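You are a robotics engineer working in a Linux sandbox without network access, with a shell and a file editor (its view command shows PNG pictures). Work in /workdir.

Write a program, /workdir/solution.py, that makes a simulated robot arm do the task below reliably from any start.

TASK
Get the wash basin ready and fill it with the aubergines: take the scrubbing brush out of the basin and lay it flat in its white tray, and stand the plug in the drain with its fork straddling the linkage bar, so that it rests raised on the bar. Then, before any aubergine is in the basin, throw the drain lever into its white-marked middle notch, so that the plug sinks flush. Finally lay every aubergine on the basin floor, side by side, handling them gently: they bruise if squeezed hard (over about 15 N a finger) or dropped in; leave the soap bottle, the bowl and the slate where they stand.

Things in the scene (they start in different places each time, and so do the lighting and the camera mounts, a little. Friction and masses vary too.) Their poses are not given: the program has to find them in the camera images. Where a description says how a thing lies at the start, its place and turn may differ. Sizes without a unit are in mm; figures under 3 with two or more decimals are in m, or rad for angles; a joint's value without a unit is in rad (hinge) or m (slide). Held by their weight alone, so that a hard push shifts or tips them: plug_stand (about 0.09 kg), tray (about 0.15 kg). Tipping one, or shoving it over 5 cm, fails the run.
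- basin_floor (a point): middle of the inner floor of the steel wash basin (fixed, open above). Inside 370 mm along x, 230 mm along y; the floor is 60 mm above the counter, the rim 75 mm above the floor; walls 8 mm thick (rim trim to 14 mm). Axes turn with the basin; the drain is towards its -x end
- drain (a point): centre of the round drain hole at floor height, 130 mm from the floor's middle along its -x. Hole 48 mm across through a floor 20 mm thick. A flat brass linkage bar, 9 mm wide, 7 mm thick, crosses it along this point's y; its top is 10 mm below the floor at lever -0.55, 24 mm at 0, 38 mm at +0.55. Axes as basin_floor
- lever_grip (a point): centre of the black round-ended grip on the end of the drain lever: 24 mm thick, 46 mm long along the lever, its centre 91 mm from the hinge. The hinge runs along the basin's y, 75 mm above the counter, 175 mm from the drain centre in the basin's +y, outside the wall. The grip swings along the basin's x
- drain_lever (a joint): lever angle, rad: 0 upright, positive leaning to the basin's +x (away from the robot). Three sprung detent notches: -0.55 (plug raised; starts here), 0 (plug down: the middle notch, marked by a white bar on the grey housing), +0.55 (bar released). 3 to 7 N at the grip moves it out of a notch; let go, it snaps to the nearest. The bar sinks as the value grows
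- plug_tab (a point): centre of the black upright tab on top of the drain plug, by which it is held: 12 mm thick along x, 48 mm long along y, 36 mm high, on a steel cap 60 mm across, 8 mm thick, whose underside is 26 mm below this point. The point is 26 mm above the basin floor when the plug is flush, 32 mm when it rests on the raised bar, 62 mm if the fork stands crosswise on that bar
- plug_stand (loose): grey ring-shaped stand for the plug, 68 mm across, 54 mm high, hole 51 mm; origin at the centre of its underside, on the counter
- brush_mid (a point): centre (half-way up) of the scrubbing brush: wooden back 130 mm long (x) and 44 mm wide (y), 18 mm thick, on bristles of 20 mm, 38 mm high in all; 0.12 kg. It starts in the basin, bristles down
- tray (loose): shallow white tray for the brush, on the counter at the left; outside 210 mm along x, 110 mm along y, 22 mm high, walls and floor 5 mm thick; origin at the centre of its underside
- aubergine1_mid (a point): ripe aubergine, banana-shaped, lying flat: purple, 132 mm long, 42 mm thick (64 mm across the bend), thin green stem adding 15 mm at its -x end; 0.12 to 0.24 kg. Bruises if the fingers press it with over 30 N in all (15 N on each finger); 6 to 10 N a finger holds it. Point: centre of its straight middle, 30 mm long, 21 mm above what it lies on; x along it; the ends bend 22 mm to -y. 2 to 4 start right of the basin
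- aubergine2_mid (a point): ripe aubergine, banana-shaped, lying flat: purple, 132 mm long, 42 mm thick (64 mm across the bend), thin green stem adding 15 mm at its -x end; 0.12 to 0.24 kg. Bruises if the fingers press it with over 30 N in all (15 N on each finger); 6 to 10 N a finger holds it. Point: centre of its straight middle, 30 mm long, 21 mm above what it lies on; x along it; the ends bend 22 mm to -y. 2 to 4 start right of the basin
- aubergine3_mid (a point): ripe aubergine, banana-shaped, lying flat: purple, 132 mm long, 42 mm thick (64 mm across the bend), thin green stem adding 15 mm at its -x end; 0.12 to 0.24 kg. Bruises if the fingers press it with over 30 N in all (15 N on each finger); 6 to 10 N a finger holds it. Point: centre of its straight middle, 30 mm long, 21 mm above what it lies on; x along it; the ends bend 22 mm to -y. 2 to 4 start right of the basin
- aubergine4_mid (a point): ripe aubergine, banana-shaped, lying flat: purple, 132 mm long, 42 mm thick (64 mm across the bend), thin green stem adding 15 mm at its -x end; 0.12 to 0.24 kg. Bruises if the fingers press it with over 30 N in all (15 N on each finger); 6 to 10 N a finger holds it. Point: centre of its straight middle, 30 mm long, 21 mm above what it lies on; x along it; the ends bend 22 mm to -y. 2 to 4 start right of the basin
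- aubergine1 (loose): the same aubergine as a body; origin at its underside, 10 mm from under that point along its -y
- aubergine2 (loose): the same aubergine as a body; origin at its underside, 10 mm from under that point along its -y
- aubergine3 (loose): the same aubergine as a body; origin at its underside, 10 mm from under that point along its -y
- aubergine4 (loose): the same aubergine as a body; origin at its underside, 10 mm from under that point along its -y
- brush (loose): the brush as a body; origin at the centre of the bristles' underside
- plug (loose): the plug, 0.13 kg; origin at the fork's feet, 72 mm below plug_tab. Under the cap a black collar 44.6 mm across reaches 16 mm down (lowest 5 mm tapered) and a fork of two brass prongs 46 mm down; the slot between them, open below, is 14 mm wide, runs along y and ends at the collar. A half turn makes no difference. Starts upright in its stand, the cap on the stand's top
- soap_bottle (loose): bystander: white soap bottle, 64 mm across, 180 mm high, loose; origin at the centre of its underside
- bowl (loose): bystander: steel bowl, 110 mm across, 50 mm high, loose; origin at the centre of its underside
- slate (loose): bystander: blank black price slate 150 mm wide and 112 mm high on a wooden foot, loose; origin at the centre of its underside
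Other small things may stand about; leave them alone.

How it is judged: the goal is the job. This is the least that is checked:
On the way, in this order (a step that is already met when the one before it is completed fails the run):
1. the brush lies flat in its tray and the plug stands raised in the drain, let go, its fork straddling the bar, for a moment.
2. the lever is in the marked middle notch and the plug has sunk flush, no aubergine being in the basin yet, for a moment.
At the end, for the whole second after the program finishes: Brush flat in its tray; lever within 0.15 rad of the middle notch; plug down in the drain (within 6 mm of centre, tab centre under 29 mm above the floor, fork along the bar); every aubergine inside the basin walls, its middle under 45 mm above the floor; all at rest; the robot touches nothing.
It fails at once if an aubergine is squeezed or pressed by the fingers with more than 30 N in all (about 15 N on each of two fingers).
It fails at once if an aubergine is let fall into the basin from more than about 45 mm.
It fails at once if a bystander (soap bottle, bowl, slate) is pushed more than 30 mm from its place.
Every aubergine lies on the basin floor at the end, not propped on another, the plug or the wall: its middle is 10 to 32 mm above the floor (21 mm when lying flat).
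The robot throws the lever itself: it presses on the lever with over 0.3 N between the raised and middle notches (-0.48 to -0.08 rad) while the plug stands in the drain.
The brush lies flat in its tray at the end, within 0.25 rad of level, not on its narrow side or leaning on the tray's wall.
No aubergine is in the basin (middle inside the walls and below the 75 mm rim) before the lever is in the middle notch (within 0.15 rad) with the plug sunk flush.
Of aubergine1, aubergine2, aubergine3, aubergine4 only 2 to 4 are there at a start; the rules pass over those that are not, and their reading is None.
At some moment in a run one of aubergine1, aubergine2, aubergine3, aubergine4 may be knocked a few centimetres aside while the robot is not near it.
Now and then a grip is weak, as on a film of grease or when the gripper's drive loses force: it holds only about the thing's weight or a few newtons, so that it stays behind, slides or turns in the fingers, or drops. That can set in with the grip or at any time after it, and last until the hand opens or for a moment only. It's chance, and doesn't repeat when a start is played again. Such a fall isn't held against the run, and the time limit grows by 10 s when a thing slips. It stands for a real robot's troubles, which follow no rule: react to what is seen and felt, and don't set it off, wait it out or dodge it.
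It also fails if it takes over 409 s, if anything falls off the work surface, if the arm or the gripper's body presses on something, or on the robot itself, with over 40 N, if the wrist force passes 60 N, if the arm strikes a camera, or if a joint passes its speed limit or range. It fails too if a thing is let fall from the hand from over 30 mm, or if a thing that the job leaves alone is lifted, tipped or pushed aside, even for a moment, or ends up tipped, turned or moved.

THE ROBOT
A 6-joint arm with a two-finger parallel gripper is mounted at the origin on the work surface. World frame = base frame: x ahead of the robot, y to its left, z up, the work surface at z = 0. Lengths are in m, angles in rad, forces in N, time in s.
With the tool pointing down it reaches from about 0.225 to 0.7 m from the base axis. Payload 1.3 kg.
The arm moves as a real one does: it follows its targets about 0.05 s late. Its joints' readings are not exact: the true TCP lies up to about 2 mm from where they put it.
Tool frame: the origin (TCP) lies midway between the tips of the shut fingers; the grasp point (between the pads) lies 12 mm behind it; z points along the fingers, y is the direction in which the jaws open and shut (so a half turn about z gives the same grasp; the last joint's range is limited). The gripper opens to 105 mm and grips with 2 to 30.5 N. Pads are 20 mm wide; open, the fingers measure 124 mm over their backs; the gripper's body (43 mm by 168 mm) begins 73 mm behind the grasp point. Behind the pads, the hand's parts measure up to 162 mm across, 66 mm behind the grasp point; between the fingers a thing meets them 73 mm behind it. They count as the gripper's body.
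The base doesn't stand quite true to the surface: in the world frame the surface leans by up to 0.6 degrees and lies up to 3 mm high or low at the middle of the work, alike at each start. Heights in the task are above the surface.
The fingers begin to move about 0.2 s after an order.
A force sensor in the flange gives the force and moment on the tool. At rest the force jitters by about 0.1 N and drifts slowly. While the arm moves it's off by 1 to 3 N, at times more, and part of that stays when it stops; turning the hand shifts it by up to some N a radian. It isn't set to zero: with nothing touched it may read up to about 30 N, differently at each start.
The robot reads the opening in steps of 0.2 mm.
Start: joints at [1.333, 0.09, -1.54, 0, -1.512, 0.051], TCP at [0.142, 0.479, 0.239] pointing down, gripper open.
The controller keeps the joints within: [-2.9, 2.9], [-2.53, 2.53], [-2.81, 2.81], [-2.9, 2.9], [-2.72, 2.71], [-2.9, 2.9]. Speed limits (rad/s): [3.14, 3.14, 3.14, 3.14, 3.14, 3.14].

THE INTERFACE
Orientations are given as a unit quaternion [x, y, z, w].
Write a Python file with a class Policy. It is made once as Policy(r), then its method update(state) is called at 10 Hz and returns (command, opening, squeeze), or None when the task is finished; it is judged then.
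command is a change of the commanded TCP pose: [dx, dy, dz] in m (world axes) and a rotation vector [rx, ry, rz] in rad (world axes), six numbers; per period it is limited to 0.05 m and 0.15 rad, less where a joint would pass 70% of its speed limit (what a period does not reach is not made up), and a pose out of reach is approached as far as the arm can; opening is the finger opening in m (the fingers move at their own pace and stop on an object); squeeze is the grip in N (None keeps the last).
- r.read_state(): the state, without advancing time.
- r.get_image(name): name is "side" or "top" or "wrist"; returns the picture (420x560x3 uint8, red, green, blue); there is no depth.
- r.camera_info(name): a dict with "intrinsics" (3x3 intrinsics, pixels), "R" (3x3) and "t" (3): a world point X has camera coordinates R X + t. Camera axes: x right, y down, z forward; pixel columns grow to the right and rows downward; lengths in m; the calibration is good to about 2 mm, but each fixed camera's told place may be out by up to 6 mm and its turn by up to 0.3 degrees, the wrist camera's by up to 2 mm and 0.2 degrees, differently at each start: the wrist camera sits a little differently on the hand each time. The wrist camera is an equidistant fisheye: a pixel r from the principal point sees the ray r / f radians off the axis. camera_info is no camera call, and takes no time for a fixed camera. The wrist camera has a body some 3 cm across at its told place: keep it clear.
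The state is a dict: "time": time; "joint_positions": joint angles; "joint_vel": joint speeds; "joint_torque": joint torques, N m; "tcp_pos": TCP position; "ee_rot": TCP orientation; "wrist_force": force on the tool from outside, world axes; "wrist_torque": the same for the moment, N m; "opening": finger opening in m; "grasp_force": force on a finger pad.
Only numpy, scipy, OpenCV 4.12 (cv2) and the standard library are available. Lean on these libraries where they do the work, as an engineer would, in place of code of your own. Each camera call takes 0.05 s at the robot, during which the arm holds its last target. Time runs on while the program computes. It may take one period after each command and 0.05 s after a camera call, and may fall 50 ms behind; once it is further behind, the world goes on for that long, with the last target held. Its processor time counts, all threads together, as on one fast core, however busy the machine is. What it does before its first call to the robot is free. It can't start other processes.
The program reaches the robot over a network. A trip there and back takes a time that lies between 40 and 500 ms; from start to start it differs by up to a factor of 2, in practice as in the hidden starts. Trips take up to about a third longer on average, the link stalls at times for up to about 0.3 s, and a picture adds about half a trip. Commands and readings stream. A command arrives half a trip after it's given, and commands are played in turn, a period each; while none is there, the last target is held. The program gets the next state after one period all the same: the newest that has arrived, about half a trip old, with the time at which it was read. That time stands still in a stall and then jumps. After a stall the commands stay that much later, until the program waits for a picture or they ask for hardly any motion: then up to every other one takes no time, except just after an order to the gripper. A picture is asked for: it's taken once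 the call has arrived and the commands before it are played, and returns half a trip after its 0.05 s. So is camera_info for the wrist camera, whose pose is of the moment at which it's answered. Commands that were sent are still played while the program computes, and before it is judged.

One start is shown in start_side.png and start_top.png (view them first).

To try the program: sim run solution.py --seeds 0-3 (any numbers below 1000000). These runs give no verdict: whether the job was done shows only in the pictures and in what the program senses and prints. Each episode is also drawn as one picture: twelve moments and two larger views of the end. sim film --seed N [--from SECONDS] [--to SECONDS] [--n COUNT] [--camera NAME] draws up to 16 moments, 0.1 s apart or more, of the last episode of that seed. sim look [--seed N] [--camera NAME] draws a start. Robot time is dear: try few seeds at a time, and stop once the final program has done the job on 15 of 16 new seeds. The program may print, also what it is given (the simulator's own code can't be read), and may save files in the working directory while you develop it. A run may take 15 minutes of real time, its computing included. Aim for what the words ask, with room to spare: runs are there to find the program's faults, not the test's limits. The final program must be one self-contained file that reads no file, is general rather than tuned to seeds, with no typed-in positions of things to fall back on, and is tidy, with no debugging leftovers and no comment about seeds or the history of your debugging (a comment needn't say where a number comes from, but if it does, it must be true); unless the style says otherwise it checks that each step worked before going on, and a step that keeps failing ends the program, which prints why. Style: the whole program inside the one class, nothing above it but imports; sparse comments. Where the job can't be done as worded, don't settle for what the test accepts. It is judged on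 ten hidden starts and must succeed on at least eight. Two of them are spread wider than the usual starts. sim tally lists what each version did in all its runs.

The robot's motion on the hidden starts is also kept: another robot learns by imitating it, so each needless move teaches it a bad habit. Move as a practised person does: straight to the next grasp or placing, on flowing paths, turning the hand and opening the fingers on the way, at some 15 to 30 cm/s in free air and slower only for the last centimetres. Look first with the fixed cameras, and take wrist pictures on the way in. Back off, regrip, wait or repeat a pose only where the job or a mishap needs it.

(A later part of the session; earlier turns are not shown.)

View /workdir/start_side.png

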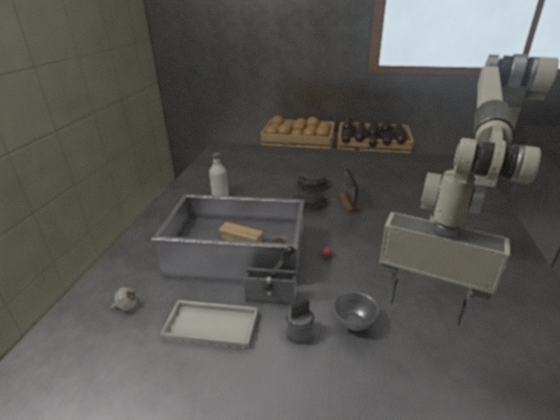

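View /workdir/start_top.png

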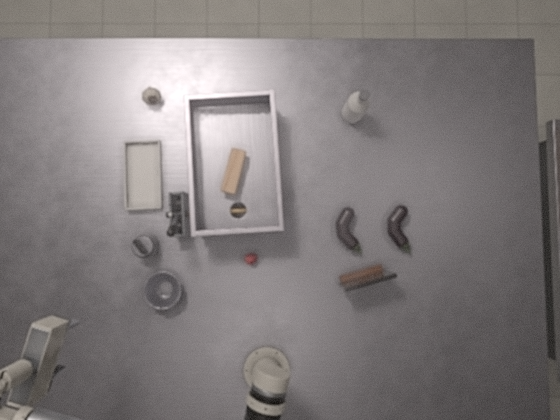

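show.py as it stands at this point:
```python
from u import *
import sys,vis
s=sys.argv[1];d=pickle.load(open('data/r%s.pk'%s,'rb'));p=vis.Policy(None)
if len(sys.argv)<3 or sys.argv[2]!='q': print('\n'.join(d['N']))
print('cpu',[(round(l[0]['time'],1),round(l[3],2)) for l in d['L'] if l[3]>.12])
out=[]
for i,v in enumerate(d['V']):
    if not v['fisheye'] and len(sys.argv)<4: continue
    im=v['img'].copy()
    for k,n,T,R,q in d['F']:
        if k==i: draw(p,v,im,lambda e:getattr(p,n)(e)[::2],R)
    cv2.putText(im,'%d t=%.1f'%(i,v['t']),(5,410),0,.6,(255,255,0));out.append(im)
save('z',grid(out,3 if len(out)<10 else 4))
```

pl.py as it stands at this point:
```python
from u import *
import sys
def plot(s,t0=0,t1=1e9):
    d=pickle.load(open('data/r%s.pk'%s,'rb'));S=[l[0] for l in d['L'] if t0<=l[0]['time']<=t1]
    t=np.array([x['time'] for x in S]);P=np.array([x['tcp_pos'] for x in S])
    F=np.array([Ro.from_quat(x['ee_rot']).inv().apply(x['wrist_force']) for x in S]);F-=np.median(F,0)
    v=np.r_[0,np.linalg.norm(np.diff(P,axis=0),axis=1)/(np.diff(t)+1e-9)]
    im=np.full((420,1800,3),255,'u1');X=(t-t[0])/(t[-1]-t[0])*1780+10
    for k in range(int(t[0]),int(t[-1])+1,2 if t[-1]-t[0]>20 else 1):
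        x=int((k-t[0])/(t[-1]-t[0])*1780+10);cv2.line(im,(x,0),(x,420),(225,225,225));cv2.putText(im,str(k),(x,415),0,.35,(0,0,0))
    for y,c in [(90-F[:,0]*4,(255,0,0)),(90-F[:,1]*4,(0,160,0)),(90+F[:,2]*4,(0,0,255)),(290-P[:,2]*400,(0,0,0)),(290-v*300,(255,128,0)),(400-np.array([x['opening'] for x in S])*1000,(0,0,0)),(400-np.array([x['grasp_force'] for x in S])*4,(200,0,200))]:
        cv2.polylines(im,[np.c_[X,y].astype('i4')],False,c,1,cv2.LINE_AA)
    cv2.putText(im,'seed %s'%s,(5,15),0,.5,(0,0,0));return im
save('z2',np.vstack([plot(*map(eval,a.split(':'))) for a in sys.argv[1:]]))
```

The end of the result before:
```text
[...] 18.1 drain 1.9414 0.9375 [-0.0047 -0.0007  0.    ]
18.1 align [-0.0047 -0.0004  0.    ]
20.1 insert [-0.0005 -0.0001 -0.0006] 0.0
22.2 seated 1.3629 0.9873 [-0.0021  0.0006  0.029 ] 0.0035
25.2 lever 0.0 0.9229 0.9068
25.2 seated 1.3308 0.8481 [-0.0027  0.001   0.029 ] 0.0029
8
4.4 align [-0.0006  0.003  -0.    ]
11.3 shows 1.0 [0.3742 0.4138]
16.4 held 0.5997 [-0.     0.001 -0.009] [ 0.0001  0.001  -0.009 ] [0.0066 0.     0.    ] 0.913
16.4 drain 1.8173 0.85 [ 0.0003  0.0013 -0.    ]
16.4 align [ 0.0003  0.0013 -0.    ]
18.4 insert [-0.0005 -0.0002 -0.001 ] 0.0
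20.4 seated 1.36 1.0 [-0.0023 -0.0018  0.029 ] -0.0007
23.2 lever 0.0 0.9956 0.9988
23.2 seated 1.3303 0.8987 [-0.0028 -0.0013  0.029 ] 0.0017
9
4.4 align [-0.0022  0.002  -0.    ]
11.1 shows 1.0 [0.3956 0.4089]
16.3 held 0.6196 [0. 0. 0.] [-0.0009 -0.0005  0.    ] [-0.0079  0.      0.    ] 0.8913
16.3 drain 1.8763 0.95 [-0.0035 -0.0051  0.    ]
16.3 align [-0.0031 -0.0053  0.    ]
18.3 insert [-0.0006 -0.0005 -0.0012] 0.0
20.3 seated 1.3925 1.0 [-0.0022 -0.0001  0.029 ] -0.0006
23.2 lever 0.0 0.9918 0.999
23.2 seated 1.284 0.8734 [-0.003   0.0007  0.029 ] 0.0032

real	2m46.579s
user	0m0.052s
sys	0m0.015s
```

```bash
cd /workdir; python3 show.py 9 | awk '$1>26' | grep -v travel; cp pics/z.png pics/z3.png;  python3 show.py 5 | awk '$1>26||$1==0'| grep -v travel; python3 show.py 5 q a; python3 pl.py 7:26:38 8:10:42 9:30:42 5:25:50
```

View /workdir/pics/z.png

View /workdir/pics/z3.png

View /workdir/pics/z2.png

```text
26.2 cand 0.0864 0.0581 0.6388 [ 0.6079 -0.2906  0.021 ]
26.2 aub [ 0.6112 -0.29    0.021 ] 0.221 0.9722
26.2 grip 0.0 0.0 0.0602 0.0602
27.7 picked 0.0429 7.9908 [ 0.0007 -0.0005 -0.001 ]
31.4 laid [ 0.0008 -0.0004 -0.0001] 0.0 [-0.062   0.      0.0225]
35.0 cand 0.0861 0.0566 0.6392 [ 0.4374 -0.386   0.021 ]
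35.0 aub [ 0.4405 -0.3868  0.021 ] 0.2355 0.9861
35.0 grip 0.0 0.0 0.1047 0.1047
36.5 picked 0.0608 0.0 [-0.001  -0.0003 -0.0016]
38.2 cand 0.0836 0.0551 0.6429 [ 0.4375 -0.3868  0.021 ]
38.2 aub [ 0.4409 -0.3872  0.021 ] 0.2218 0.9444
38.2 grip 0.0 0.0 0.1061 0.1061
39.8 picked 0.0432 7.864 [0.0009 0.0003 0.0003]
39.8 cand 0.0833 0.0597 0.7 [0.5479 0.0295 0.081 ]
39.8 aub [0.5453 0.0352 0.081 ] -1.4519 0.8472
43.9 laid [ 0.0004 -0.      0.0002] 0.0 [ 0.007  -0.      0.0225]
45.7 cand 0.0916 0.0651 0.6549 [0.5447 0.0323 0.081 ]
45.7 cand 0.0901 0.0629 0.6161 [0.6135 0.037  0.081 ]
45.7 aub [0.5445 0.0334 0.081 ] -1.4855 0.7917
45.7 aub [0.6137 0.0382 0.081 ] -1.4939 0.8194
cpu [(0.0, 0.52), (39.8, 0.21)]
0.0 cand 0.0586 0.0283 0.7 [ 0.425  -0.4264  0.021 ]
0.0 cand 0.0504 0.0253 0.5892 [ 0.599  -0.3424  0.021 ]
0.0 aub [ 0.4228 -0.4262  0.021 ] -0.2041 0.7778
0.0 aub [ 0.5919 -0.3403  0.021 ] -0.1768 0.8889
0.0 brush [0.5644 0.0321 0.06  ] 0.131 0.0501 0.7083
26.3 cand 0.0636 0.0284 0.7 [ 0.5996 -0.3418  0.021 ]
26.3 aub [ 0.597 -0.342  0.021] -0.1717 0.9167
26.3 grip 0.0 0.0 0.0709 0.0709
27.9 picked 0.0436 7.6845 [ 0.0007 -0.0002 -0.0008]
31.7 laid [ 0.0006 -0.0002 -0.0006] 0.0 [-0.062  -0.      0.0225]
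35.6 cand 0.0675 0.031 0.7 [ 0.4155 -0.4277  0.021 ]
35.6 aub [ 0.419  -0.4277  0.021 ] -0.0721 0.9701
35.6 grip 0.0 0.0 0.1401 0.1401
37.2 picked 0.0434 2.307 [-0.0011  0.     -0.0017]
37.2 cand 0.0568 0.0303 0.6489 [0.5293 0.0729 0.081 ]
37.2 cand 0.0381 0.0194 0.5614 [0.7483 0.1653 0.081 ]
37.2 aub [0.5268 0.0769 0.081 ] -1.5688 0.875
37.2 aub [0.7506 0.1642 0.081 ] -0.5351 0.2361
41.7 laid [-0.001  -0.0002 -0.0015] 0.0 [ 0.007  -0.      0.0225]
44.3 cand 0.0474 0.0211 0.6806 [0.6098 0.0525 0.081 ]
44.3 cand 0.0329 0.0282 0.3894 [0.6996 0.1942 0.021 ]
44.3 aub [0.6147 0.0587 0.081 ] -2.097 0.3333
44.3 aub [0.6952 0.1954 0.021 ] 3.0999 0.1528
46.7 cand 0.0511 0.0277 0.4885 [0.5293 0.0729 0.081 ]
46.7 cand 0.0477 0.0257 0.4751 [0.5952 0.0679 0.081 ]
46.7 cand 0.0376 0.0131 0.5676 [0.7483 0.1653 0.081 ]
46.7 cand 0.0504 0.0291 0.4836 [0.533 0.077 0.021]
46.7 cand 0.05 0.0286 0.7 [0.245 0.275 0.021]
46.7 cand 0.0459 0.0262 0.4783 [0.602 0.074 0.021]
46.7 cand 0.0385 0.0156 0.5867 [0.764 0.179 0.021]
46.7 aub [0.5271 0.0775 0.081 ] -1.5682 0.875
46.7 aub [0.5929 0.0713 0.081 ] -1.6017 0.875
46.7 aub [0.7481 0.1623 0.081 ] -0.6007 0.3333
46.7 aub [0.2448 0.2754 0.021 ] 0.5287 0.4444
50.3 cand 0.0475 0.0153 0.6905 [0.5375 0.0457 0.081 ]
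50.3 cand 0.0473 0.0238 0.6394 [0.6068 0.0526 0.081 ]
50.3 cand 0.0355 0.0273 0.4421 [0.7241 0.2073 0.021 ]
50.3 aub [0.5386 0.0437 0.081 ] -2.5107 0.2388
50.3 aub [0.6105 0.0612 0.081 ] -2.001 0.3016
50.3 aub [0.7257 0.2092 0.021 ] -0.6155 0.25
52.7 cand 0.0518 0.028 0.4871 [0.5293 0.0729 0.081 ]
52.7 cand 0.0476 0.0259 0.4669 [0.5952 0.0679 0.081 ]
52.7 cand 0.0509 0.0274 0.7 [0.242 0.275 0.021]
52.7 cand 0.0505 0.0292 0.4614 [0.533 0.077 0.021]
52.7 cand 0.0462 0.0269 0.4638 [0.602 0.074 0.021]
52.7 cand 0.0364 0.0204 0.5846 [0.767 0.179 0.021]
52.7 aub [0.5271 0.0766 0.081 ] -1.581 0.8889
52.7 aub [0.5929 0.0716 0.081 ] -1.5953 0.875
52.7 aub [0.2426 0.2743 0.021 ] 0.5258 0.4167
55.6 cand 0.0363 0.0344 0.3338 [0.2246 0.2593 0.021 ]
55.6 aub [0.2254 0.2592 0.021 ] 1.0552 0.1884
56.8 cand 0.0504 0.0271 0.4769 [0.5293 0.0729 0.081 ]
56.8 cand 0.0495 0.0291 0.4716 [0.5952 0.0679 0.081 ]
56.8 cand 0.0368 0.0107 0.5616 [0.7483 0.1653 0.081 ]
56.8 cand 0.0509 0.0288 0.7 [0.251 0.278 0.021]
56.8 cand 0.0493 0.0272 0.4722 [0.533 0.077 0.021]
56.8 cand 0.0479 0.0294 0.4845 [0.602 0.074 0.021]
56.8 aub [0.5276 0.0766 0.081 ] -1.5829 0.8889
56.8 aub [0.5932 0.0719 0.081 ] -1.5972 0.875
56.8 aub [0.75   0.1632 0.081 ] -0.5514 0.2639
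56.8 aub [0.2525 0.2783 0.021 ] 0.2677 0.4028
60.7 cand 0.0456 0.0215 0.6253 [0.6068 0.0526 0.081 ]
60.7 cand 0.0421 0.0126 0.535 [0.5467 0.0514 0.081 ]
60.7 cand 0.0312 0.0259 0.3833 [0.723  0.2022 0.021 ]
60.7 aub [0.6102 0.0613 0.081 ] -2.0295 0.2295
60.7 aub [0.5494 0.0515 0.081 ] -1.9769 0.2727
60.7 aub [0.724  0.1998 0.021 ] -0.5205 0.1528
63.1 cand 0.0465 0.0314 0.408 [0.5342 0.0338 0.081 ]
63.1 cand 0.0425 0.0342 0.3669 [0.5979 0.0588 0.081 ]
63.1 cand 0.0369 0.0127 0.566 [0.7483 0.1653 0.081 ]
63.1 cand 0.0503 0.0279 0.7 [0.245 0.275 0.021]
63.1 cand 0.0454 0.0319 0.4005 [0.542 0.041 0.021]
63.1 cand 0.0425 0.0349 0.3514 [0.605 0.065 0.021]
63.1 cand 0.0375 0.015 0.5874 [0.764 0.179 0.021]
63.1 aub [0.5341 0.0386 0.081 ] -1.8122 0.7917
63.1 aub [0.5962 0.061  0.081 ] -1.581 0.7639
63.1 aub [0.749  0.1628 0.081 ] -0.5644 0.2361
63.1 aub [0.2452 0.2758 0.021 ] 0.5077 0.4583
66.6 cand 0.0488 0.0169 0.6355 [0.5461 0.0334 0.081 ]
66.6 cand 0.0487 0.0163 0.6466 [0.619  0.0612 0.081 ]
66.6 cand 0.0329 0.0247 0.366 [0.701  0.1958 0.021 ]
66.6 aub [0.5507 0.039  0.081 ] -2.0137 0.4328
66.6 aub [0.6153 0.0613 0.081 ] -1.4979 0.2698
66.6 aub [0.6974 0.2009 0.021 ] 3.0925 0.1528
66.6 grip 12.0 0.0 -0.0161 -0.0192
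cpu [(0.0, 0.54), (37.2, 0.24), (43.9, 0.13), (46.7, 0.47), (49.9, 0.15), (52.7, 0.47), (56.8, 0.41), (60.3, 0.16), (63.1, 0.43), (66.2, 0.14)]
cpu [(0.0, 0.54), (37.2, 0.24), (43.9, 0.13), (46.7, 0.47), (49.9, 0.15), (52.7, 0.47), (56.8, 0.41), (60.3, 0.16), (63.1, 0.43), (66.2, 0.14)]
```

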